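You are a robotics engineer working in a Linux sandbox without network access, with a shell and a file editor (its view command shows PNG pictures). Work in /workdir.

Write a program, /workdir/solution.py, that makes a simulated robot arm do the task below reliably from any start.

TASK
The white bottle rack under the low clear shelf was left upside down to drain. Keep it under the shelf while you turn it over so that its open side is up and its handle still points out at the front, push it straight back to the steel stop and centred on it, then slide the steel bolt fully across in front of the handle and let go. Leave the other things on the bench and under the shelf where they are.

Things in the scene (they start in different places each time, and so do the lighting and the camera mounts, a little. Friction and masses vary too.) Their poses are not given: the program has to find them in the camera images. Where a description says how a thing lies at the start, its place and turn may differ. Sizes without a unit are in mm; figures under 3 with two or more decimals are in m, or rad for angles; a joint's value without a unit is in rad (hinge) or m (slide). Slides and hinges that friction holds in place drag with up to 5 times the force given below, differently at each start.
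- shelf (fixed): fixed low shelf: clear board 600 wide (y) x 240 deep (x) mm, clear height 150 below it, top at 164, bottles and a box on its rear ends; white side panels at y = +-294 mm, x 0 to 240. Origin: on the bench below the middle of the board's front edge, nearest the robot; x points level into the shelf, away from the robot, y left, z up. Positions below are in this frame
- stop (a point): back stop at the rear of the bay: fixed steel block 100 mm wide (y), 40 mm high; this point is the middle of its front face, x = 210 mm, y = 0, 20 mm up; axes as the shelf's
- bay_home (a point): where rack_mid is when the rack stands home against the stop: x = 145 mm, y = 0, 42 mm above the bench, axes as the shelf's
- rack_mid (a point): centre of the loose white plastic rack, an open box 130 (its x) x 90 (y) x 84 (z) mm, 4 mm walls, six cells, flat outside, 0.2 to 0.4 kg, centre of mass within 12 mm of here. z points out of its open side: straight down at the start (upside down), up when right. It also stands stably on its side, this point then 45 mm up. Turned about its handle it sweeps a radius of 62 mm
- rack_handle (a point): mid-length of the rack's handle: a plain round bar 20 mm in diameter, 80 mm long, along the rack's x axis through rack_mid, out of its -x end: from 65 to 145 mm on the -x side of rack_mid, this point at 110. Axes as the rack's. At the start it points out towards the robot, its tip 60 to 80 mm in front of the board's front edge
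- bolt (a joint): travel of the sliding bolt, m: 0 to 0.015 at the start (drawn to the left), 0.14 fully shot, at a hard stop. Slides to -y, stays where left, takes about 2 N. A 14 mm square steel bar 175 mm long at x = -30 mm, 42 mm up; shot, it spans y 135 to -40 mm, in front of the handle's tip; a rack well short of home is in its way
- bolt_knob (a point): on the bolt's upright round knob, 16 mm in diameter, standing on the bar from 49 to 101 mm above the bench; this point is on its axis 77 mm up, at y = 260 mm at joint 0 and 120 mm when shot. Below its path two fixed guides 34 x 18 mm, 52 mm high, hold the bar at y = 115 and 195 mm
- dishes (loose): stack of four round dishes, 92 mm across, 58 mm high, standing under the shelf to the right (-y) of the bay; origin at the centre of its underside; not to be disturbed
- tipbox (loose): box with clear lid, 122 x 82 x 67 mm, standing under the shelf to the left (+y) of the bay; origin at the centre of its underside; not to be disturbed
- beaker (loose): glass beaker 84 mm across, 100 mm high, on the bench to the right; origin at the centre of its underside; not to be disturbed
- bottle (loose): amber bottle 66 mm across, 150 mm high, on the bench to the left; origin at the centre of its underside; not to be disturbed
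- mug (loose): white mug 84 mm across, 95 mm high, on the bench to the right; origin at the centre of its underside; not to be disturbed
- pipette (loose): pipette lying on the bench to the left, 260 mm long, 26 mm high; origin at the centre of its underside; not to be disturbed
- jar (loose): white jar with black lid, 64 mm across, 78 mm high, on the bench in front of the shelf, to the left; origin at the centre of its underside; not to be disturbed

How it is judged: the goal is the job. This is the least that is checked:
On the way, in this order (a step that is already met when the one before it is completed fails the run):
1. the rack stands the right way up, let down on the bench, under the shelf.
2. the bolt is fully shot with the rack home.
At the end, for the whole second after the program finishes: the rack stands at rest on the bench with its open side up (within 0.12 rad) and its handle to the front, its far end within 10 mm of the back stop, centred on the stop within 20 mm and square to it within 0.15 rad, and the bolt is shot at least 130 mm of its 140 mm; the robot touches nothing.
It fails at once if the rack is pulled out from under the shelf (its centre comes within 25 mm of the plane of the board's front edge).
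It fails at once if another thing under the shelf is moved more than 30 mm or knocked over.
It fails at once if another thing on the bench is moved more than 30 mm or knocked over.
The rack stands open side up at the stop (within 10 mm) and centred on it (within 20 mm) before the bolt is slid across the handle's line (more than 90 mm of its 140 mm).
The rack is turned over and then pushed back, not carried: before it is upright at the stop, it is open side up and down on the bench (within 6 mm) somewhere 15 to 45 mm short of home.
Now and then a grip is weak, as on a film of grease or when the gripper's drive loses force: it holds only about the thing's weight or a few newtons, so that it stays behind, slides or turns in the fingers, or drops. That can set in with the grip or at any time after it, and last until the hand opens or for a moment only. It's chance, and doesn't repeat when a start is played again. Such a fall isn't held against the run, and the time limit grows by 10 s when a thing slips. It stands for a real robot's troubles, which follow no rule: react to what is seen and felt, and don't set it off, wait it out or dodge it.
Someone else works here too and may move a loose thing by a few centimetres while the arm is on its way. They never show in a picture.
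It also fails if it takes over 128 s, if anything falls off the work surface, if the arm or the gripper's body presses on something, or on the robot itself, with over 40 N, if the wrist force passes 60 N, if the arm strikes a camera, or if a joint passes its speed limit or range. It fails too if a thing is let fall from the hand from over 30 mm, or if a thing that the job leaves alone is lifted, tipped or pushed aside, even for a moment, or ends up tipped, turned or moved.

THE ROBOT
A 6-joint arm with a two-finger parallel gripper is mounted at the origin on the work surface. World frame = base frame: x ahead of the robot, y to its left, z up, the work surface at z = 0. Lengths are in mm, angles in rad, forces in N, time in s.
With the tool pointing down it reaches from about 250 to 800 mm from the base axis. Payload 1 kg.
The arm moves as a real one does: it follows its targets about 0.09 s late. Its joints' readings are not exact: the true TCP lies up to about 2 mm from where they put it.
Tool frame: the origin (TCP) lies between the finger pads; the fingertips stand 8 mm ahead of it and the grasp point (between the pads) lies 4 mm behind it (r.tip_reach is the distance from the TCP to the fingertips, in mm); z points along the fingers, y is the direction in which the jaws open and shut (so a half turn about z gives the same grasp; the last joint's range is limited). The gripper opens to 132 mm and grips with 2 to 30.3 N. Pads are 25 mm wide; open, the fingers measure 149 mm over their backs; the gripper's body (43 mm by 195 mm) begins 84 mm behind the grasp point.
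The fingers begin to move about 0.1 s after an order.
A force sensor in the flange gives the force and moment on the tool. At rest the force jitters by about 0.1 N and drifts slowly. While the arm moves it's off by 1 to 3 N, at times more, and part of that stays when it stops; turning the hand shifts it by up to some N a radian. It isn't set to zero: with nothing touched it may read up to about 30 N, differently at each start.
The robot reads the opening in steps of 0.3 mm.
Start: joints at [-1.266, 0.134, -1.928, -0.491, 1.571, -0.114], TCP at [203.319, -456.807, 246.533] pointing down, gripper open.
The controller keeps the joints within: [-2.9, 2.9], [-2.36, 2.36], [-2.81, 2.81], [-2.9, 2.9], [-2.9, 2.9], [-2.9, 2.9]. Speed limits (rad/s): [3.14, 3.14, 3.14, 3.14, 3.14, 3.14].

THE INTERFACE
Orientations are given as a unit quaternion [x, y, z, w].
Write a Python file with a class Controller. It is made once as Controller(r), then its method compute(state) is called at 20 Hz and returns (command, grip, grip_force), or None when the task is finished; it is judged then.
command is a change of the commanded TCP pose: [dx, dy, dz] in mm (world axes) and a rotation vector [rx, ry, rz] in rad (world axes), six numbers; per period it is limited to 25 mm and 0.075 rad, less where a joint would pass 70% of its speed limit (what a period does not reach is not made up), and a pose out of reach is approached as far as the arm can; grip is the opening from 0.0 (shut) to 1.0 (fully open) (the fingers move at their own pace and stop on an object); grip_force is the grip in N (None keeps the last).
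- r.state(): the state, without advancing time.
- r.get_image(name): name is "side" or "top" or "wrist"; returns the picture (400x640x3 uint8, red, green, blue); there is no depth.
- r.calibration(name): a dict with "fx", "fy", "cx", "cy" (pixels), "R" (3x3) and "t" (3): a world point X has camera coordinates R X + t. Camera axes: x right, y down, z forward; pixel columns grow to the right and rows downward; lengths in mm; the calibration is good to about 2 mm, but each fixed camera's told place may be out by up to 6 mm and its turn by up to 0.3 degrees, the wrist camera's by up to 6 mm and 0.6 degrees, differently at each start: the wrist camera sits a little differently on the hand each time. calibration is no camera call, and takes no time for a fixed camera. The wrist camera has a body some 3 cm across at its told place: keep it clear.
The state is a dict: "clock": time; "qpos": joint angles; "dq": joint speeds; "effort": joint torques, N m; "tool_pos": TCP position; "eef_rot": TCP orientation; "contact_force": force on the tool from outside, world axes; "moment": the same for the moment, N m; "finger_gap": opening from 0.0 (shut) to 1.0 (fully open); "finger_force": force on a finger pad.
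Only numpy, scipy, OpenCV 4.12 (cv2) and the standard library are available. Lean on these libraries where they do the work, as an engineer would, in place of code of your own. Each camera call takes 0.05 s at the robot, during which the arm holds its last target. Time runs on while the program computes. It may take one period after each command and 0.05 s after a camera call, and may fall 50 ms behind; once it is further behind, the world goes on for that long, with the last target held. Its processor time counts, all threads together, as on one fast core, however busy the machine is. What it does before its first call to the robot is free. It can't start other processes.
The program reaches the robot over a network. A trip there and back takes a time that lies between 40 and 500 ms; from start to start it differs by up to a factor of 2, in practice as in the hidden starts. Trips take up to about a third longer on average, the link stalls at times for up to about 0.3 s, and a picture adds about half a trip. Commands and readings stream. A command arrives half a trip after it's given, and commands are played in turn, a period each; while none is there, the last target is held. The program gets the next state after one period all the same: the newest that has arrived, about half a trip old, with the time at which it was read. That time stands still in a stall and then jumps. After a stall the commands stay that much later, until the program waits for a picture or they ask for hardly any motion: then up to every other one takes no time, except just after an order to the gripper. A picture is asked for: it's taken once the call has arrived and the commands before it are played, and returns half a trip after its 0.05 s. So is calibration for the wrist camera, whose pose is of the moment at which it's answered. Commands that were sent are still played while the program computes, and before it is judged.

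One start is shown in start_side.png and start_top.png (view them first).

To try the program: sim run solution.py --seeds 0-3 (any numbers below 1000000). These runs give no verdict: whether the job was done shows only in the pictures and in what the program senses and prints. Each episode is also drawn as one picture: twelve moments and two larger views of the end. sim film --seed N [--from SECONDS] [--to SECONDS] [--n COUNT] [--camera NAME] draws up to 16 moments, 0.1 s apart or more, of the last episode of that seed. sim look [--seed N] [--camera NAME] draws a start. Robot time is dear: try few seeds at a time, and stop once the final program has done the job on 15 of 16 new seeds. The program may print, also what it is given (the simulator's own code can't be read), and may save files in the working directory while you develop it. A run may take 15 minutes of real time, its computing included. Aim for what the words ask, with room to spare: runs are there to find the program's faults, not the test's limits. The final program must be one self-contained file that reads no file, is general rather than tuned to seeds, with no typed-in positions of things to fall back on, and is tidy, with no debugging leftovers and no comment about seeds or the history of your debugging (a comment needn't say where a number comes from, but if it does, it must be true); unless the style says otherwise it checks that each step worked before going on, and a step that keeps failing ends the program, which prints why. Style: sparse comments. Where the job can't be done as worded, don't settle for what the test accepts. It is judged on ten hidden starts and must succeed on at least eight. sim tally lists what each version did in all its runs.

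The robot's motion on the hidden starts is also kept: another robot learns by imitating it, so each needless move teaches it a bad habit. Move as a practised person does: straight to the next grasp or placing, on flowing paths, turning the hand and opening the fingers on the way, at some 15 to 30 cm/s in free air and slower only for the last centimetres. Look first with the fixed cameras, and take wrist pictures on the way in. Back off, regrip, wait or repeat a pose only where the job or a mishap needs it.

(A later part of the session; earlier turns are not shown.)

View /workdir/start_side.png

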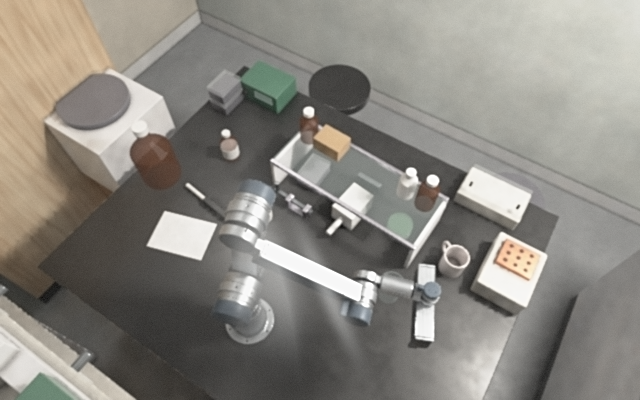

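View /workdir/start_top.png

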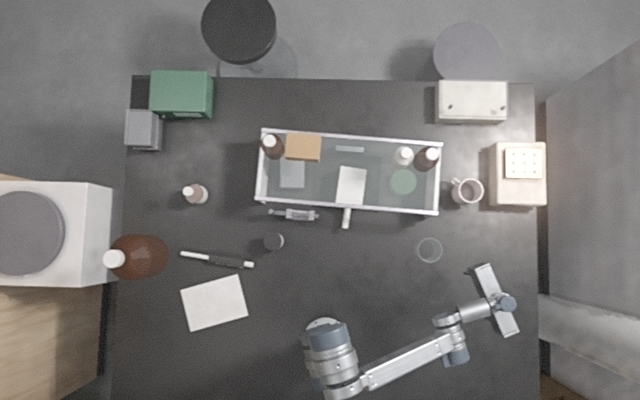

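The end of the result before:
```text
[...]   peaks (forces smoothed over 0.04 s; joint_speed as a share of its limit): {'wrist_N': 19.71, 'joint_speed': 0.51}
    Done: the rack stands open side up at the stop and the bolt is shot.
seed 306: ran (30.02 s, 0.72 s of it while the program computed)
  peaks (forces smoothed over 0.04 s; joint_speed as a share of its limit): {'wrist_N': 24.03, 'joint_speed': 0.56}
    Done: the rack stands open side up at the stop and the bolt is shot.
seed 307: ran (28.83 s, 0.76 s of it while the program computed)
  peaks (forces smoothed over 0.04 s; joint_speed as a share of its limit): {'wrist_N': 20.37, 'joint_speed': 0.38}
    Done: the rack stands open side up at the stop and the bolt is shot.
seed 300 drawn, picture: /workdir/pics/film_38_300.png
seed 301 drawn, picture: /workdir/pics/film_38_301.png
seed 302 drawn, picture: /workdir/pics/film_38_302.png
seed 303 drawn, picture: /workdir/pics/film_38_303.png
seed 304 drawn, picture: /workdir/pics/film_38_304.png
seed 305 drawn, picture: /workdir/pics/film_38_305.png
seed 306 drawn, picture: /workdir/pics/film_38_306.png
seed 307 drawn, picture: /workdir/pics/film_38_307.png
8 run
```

```bash
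cd /workdir; sim run solution.py --seeds 308-315 | grep -vE "printed|drawn"; python3 - <<'E'
import cv2,glob,numpy as np
for k,rng in enumerate((range(300,308),range(308,316))):
  T=[]
  for s in rng:
    im=cv2.imread(sorted(glob.glob('pics/film_*_%d.png'%s))[-1]);b=im[675:]
    t=np.hstack([b[:330,:600],cv2.resize(b[70:290,720:1020],(450,330),interpolation=cv2.INTER_CUBIC)]);cv2.putText(t,str(s),(300,25),0,.8,(0,255,255),2);T.append(t)
  cv2.imwrite('vw'[k]+'.png',np.vstack([np.hstack(T[i:i+2]) for i in range(0,8,2)]))
E
```

View /workdir/v.png

View /workdir/w.png

```text
seed 308: ran (31.49 s, 0.86 s of it while the program computed)
  peaks (forces smoothed over 0.04 s; joint_speed as a share of its limit): {'wrist_N': 23.3, 'joint_speed': 0.48}
    Trying again to push the rack home.
    Done: the rack stands open side up at the stop and the bolt is shot.
seed 309: ran (26.96 s, 0.79 s of it while the program computed)
  peaks (forces smoothed over 0.04 s; joint_speed as a share of its limit): {'wrist_N': 23.01, 'joint_speed': 0.51}
    Done: the rack stands open side up at the stop and the bolt is shot.
seed 310: ran (30.54 s, 0.75 s of it while the program computed)
  peaks (forces smoothed over 0.04 s; joint_speed as a share of its limit): {'wrist_N': 24.8, 'joint_speed': 0.39}
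    Done: the rack stands open side up at the stop and the bolt is shot.
seed 311: ran (35.0 s, 1.73 s of it while the program computed)
  peaks (forces smoothed over 0.04 s; joint_speed as a share of its limit): {'wrist_N': 23.02, 'joint_speed': 0.51}
    Done: the rack stands open side up at the stop and the bolt is shot.
seed 312: ran (29.56 s, 0.72 s of it while the program computed)
  peaks (forces smoothed over 0.04 s; joint_speed as a share of its limit): {'wrist_N': 21.73, 'joint_speed': 0.51}
    Done: the rack stands open side up at the stop and the bolt is shot.
seed 313: ran (36.08 s, 1.11 s of it while the program computed)
  peaks (forces smoothed over 0.04 s; joint_speed as a share of its limit): {'wrist_N': 21.43, 'joint_speed': 0.51}
    Trying again to turn the rack upright.
    Done: the rack stands open side up at the stop and the bolt is shot.
seed 314: ran (30.94 s, 1.06 s of it while the program computed)
  peaks (forces smoothed over 0.04 s; joint_speed as a share of its limit): {'wrist_N': 20.85, 'joint_speed': 0.37}
    Done: the rack stands open side up at the stop and the bolt is shot.
seed 315: ran (28.51 s, 0.79 s of it while the program computed)
  peaks (forces smoothed over 0.04 s; joint_speed as a share of its limit): {'wrist_N': 21.95, 'joint_speed': 0.52}
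    Done: the rack stands open side up at the stop and the bolt is shot.
8 run
```

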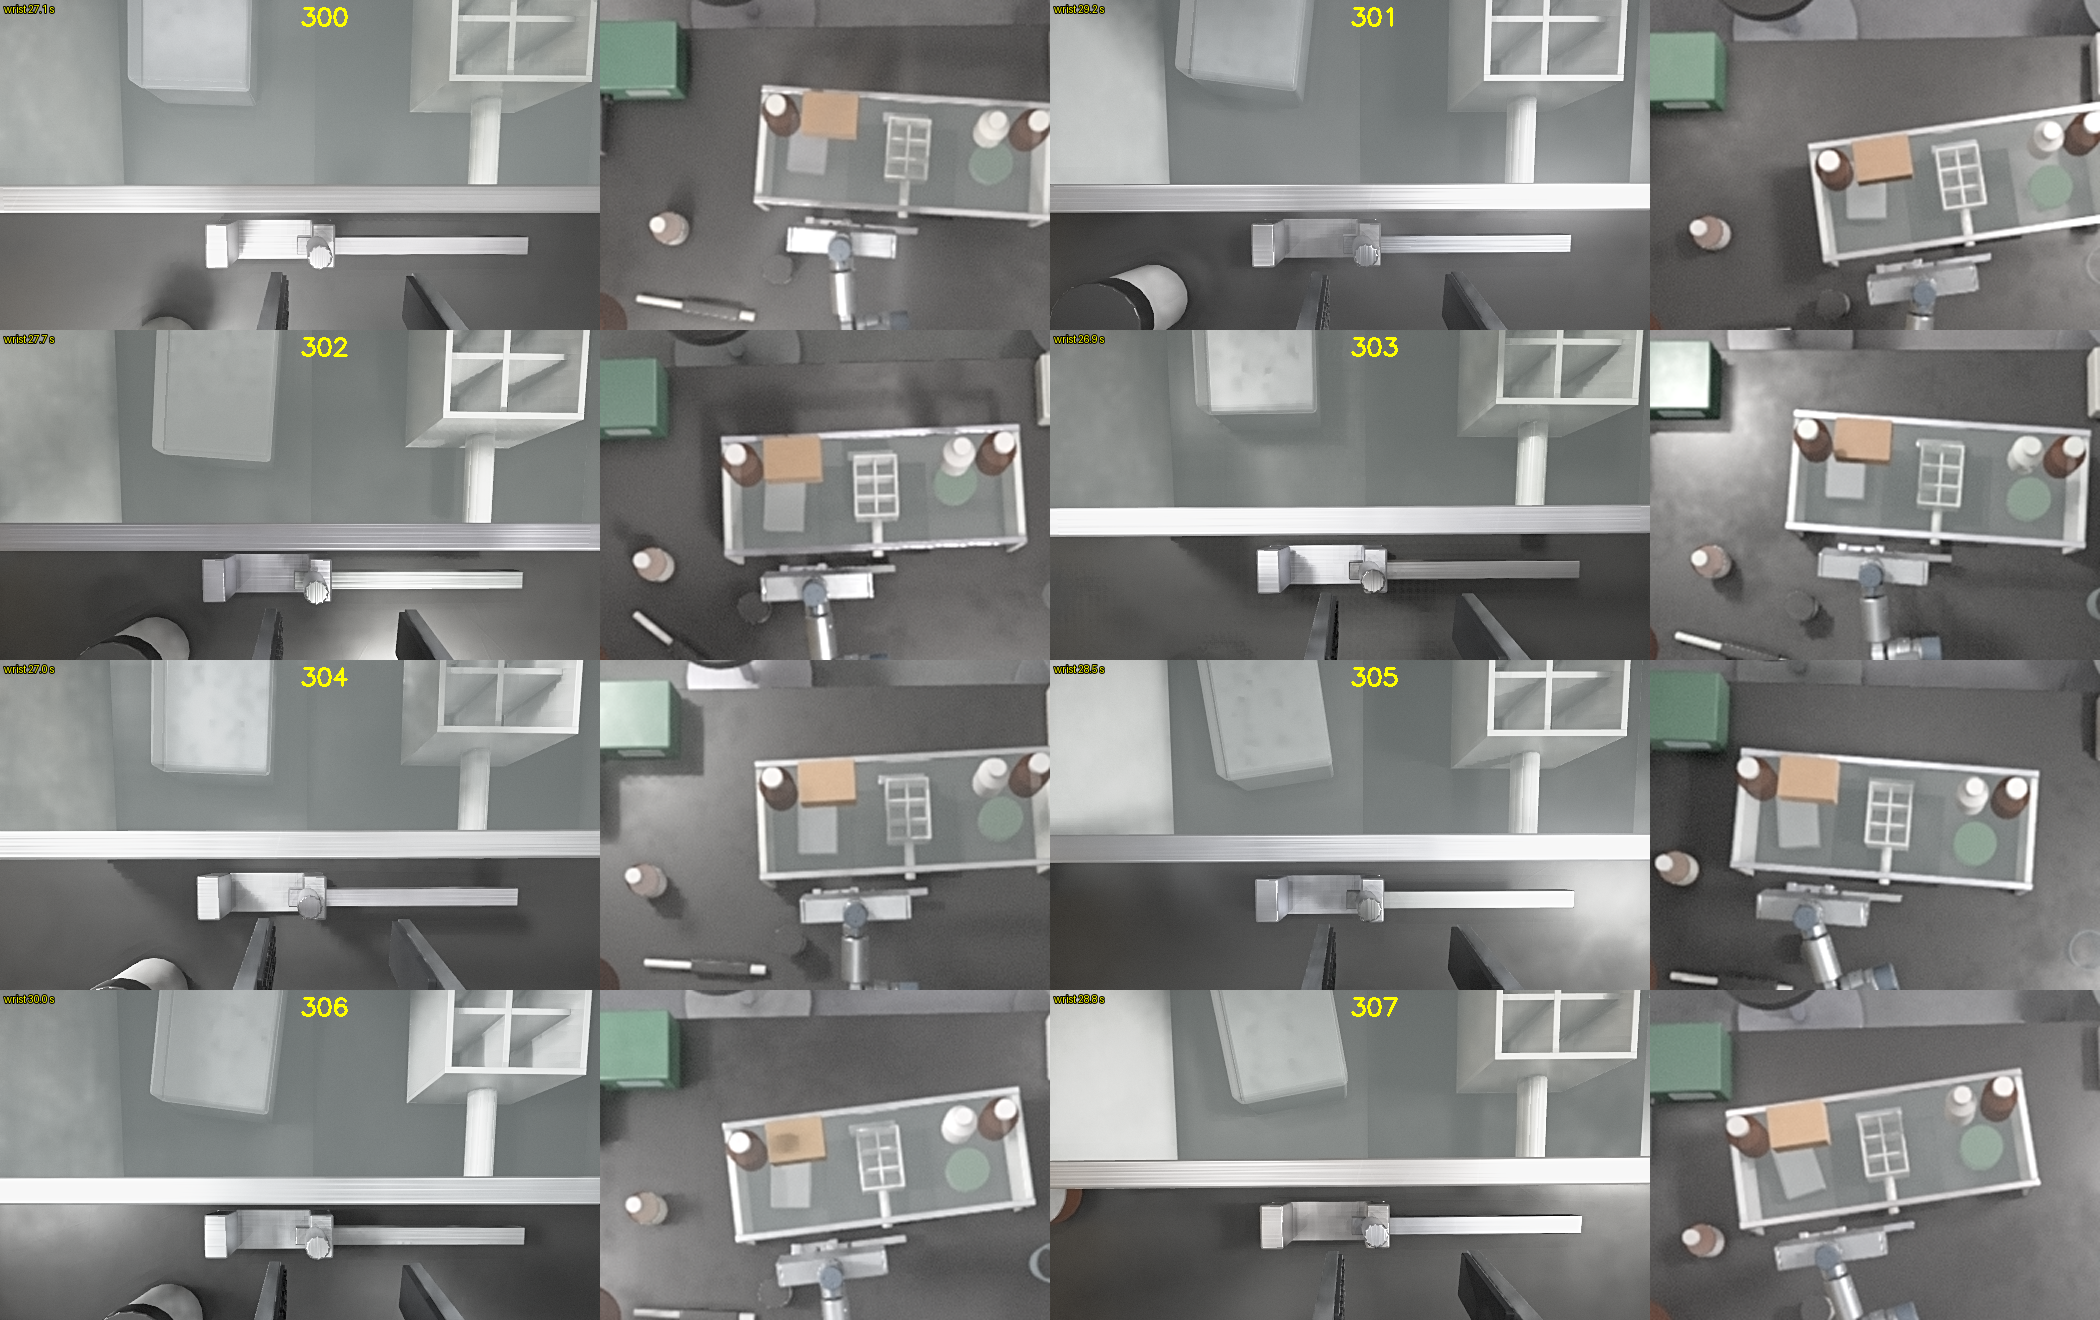

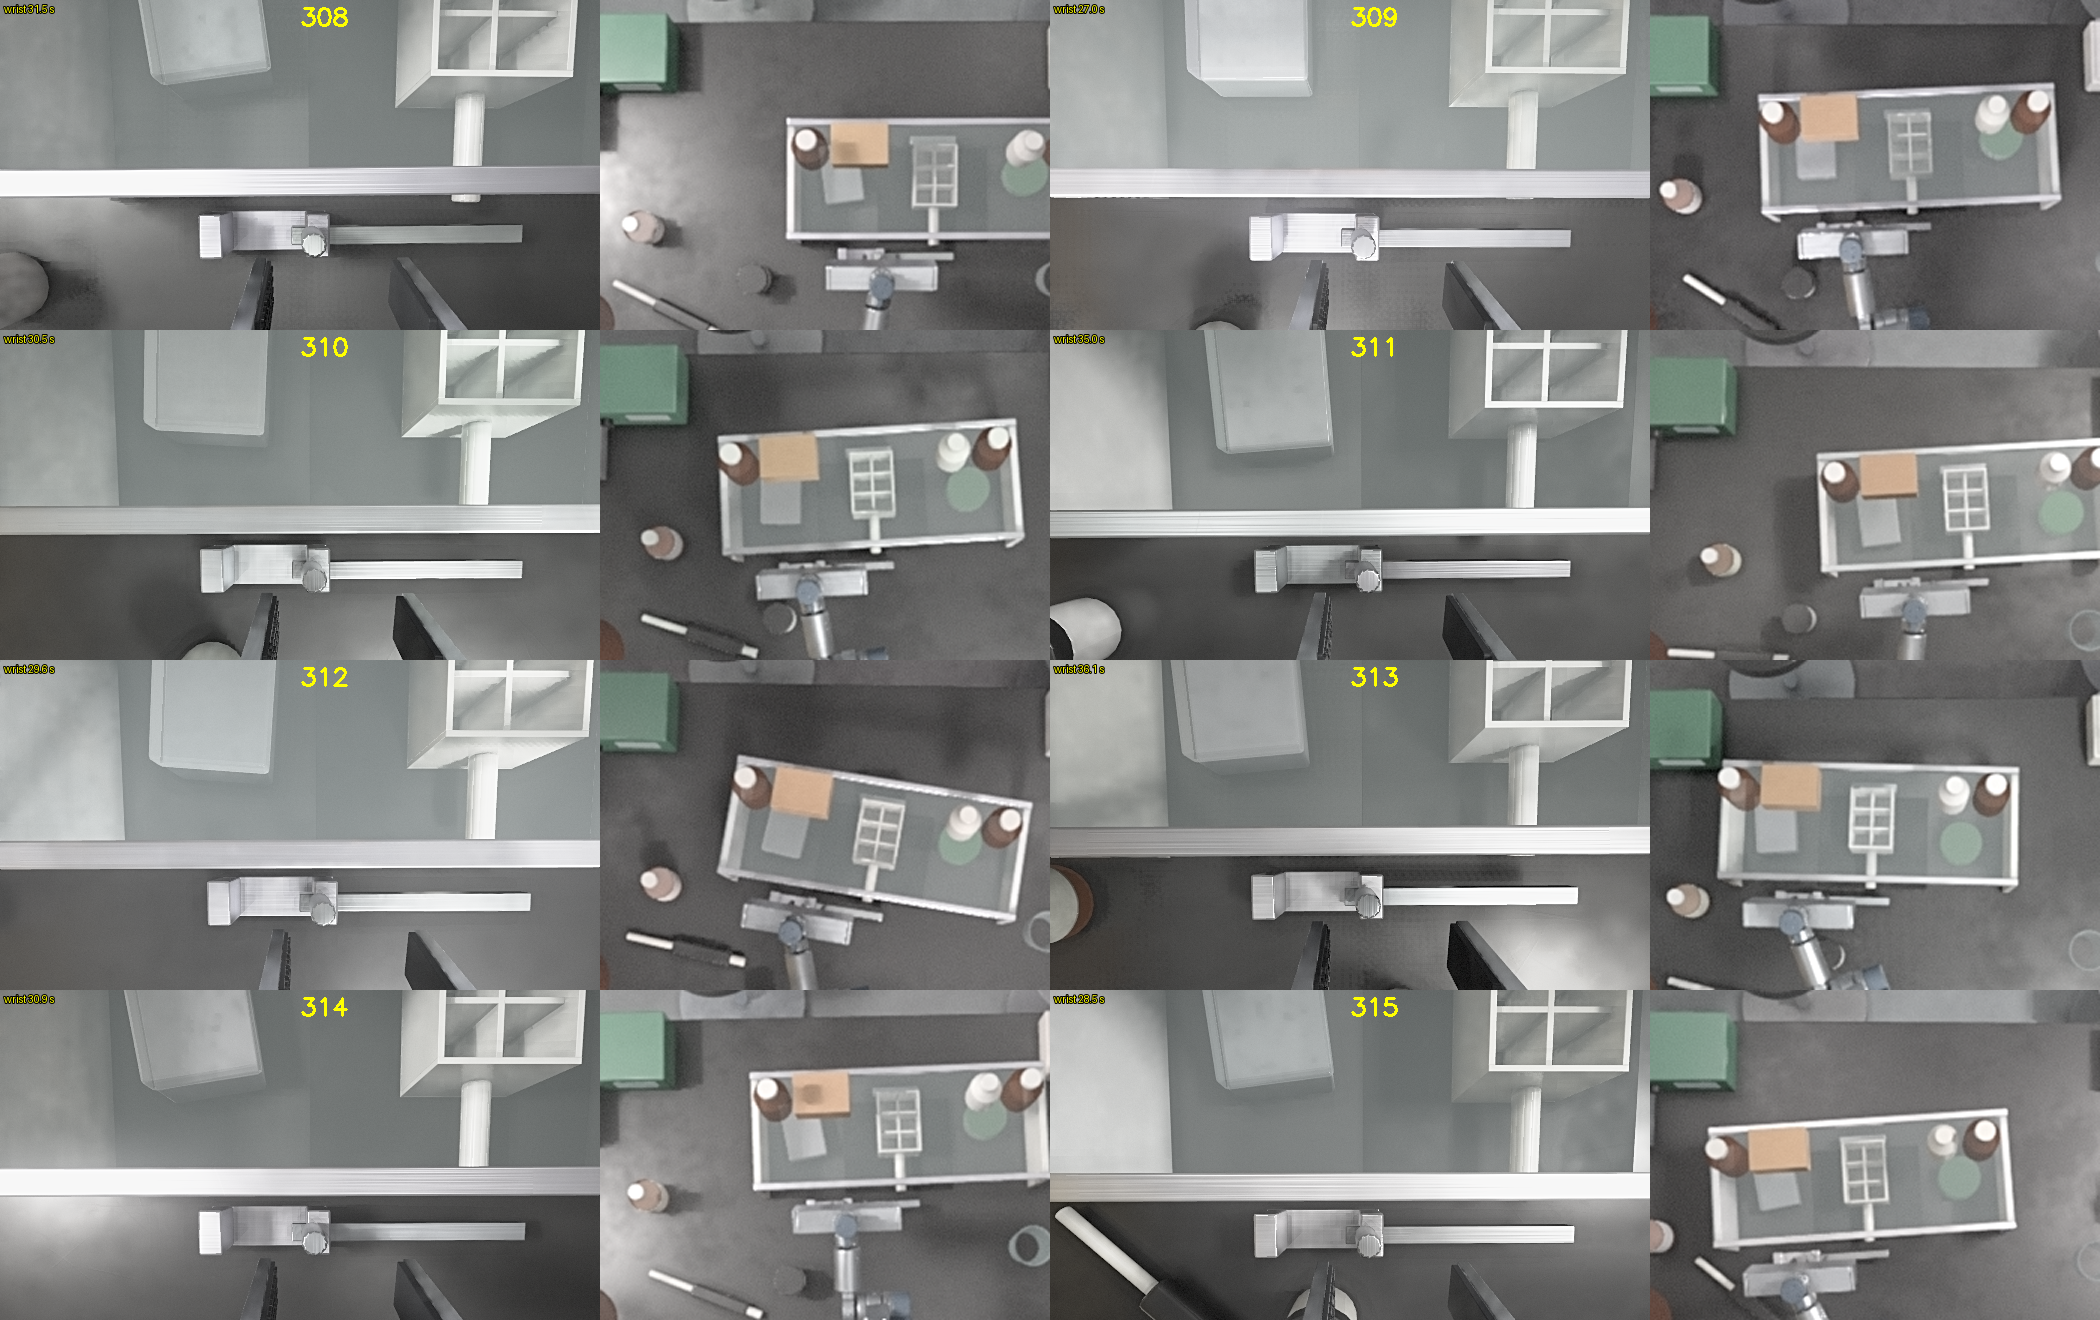

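```bash
cd /workdir; a=$(sim film --seed 311 --from 2 --to 24 --n 16 --camera wrist | awk '{print $NF}'); b=$(sim film --seed 313 --from 12 --to 25 --n 16 --camera wrist| awk '{print $NF}'); c=$(sim film --seed 308 --from 16 --to 24 --n 8 --camera wrist| awk '{print $NF}'); echo $a $b $c; cp $a v.png; python3 -c "
import cv2,numpy as np
a,b=cv2.imread('$b'),cv2.imread('$c');b=cv2.resize(b,(a.shape[1],b.shape[0]*a.shape[1]//b.shape[1]));cv2.imwrite('w.png',np.vstack([a,b]))"; sim tally | tail -25
```

View /workdir/v.png

View /workdir/w.png

```text
/workdir/pics/part_0_311.png /workdir/pics/part_1_313.png /workdir/pics/part_2_308.png
version 1, probe.py: 10 runs, on seeds 0-9; peak wrist force 0 N, highest fall 0 mm, largest shift of a thing to be left alone 0 mm
version 2, ex1.py: 1 runs, on seeds 0; peak wrist force 5 N, highest fall 0 mm, largest shift of a thing to be left alone 0 mm
version 3, dbg.py: 2 runs, on seeds 0-1; peak wrist force 20 N, highest fall 0 mm, largest shift of a thing to be left alone 0 mm
version 4, dbg.py: 2 runs, on seeds 0,118; peak wrist force 48 N, highest fall 4 mm, largest shift of a thing to be left alone 2 mm
version 5, dbg.py: 4 runs, on seeds 1-2,104,118; peak wrist force 23 N, highest fall 3 mm, largest shift of a thing to be left alone 0 mm
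version 6, dbg.py: 8 runs, on seeds 200-207; peak wrist force 38 N, highest fall 0 mm, largest shift of a thing to be left alone 0 mm
version 7, inj_a.py: 1 runs, on seeds 205; peak wrist force 21 N, highest fall 0 mm, largest shift of a thing to be left alone 0 mm
version 8, inj_b.py: 1 runs, on seeds 204; peak wrist force 28 N, highest fall 2 mm, largest shift of a thing to be left alone 0 mm
version 9, inj_c.py: 1 runs, on seeds 203; peak wrist force 21 N, highest fall 0 mm, largest shift of a thing to be left alone 0 mm
version 10, solution.py as it stands: 16 runs, on seeds 300-315; peak wrist force 27 N, highest fall 5 mm, largest shift of a thing to be left alone 0 mm
```

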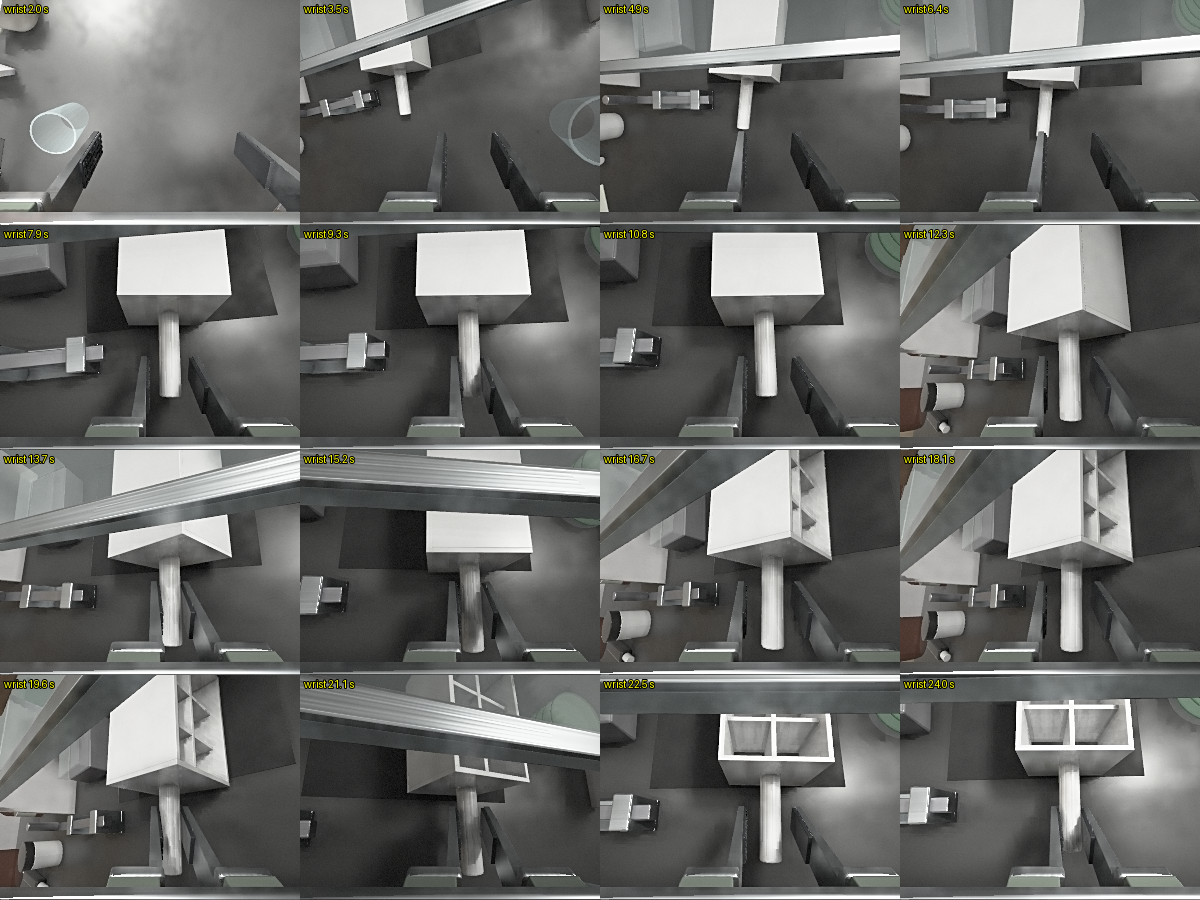

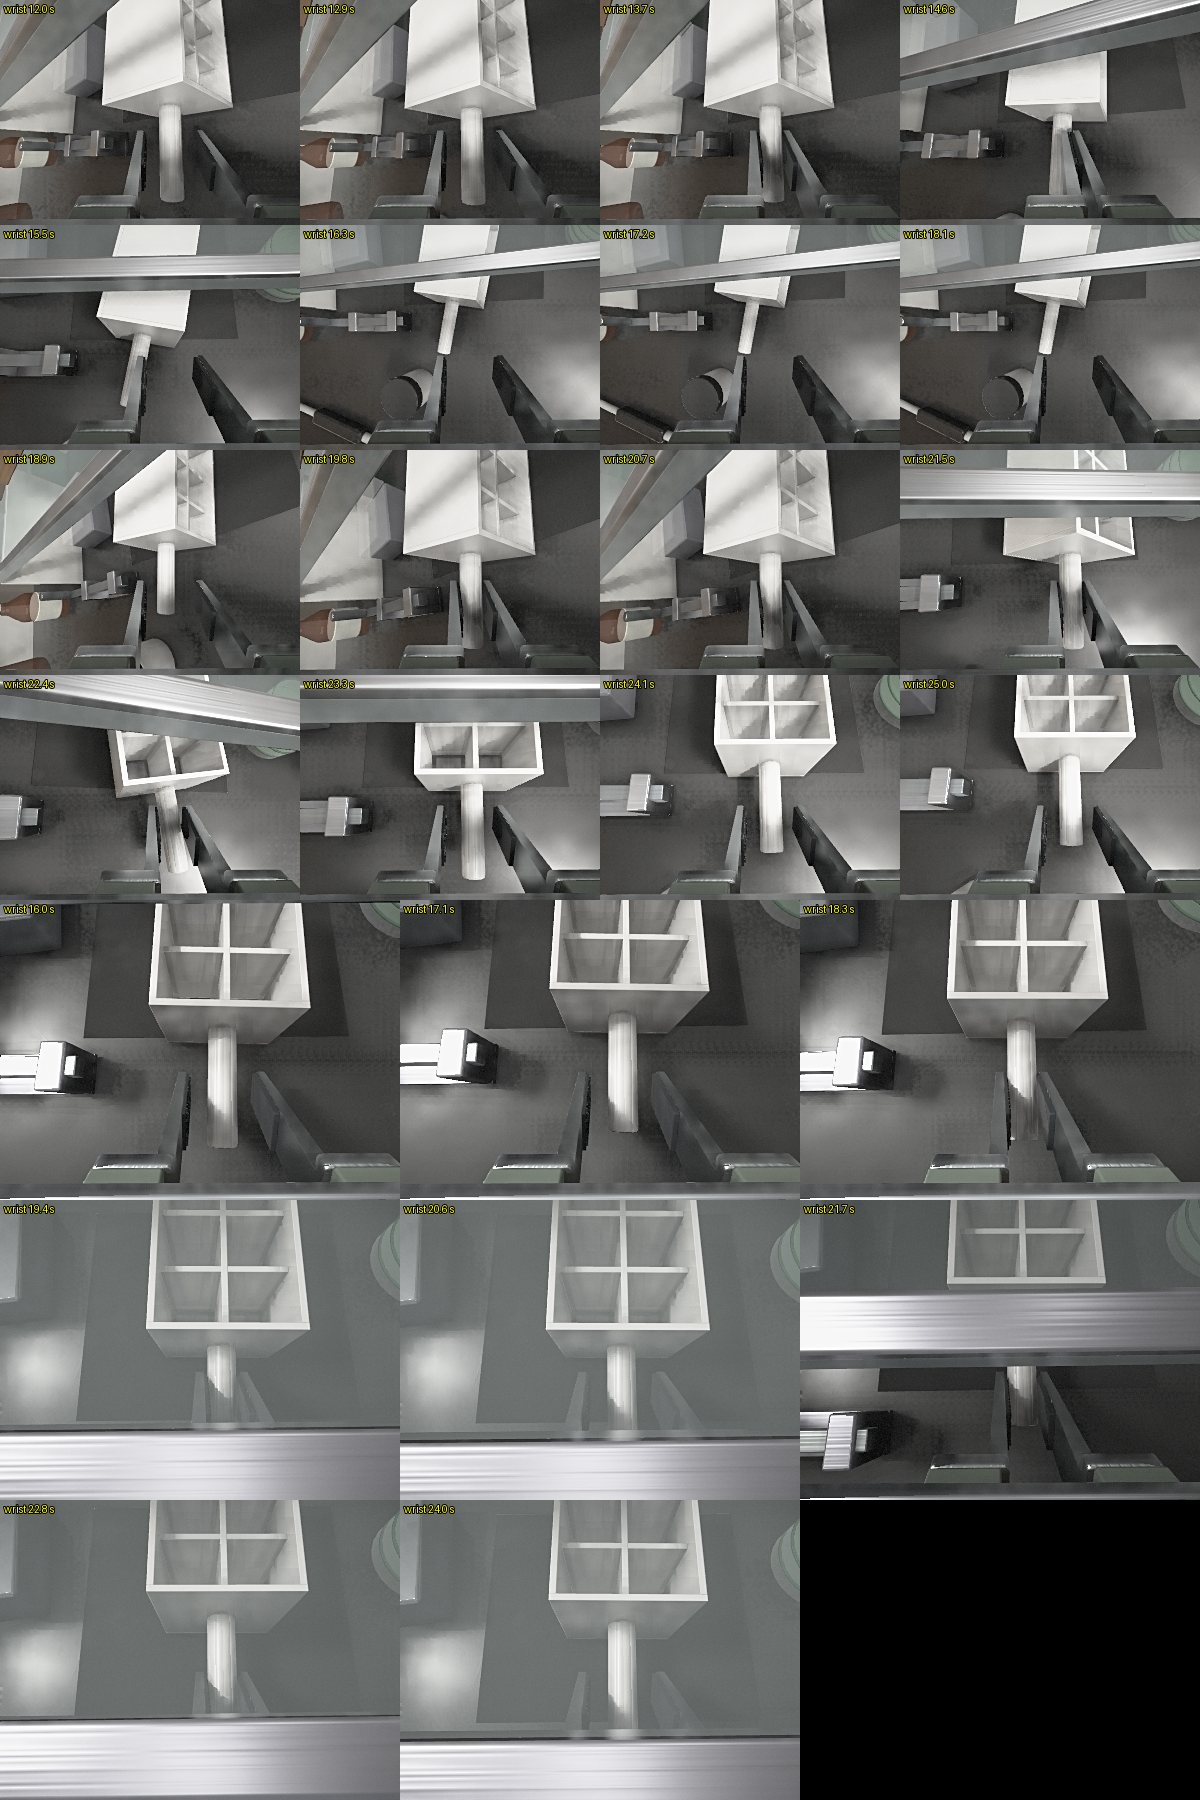

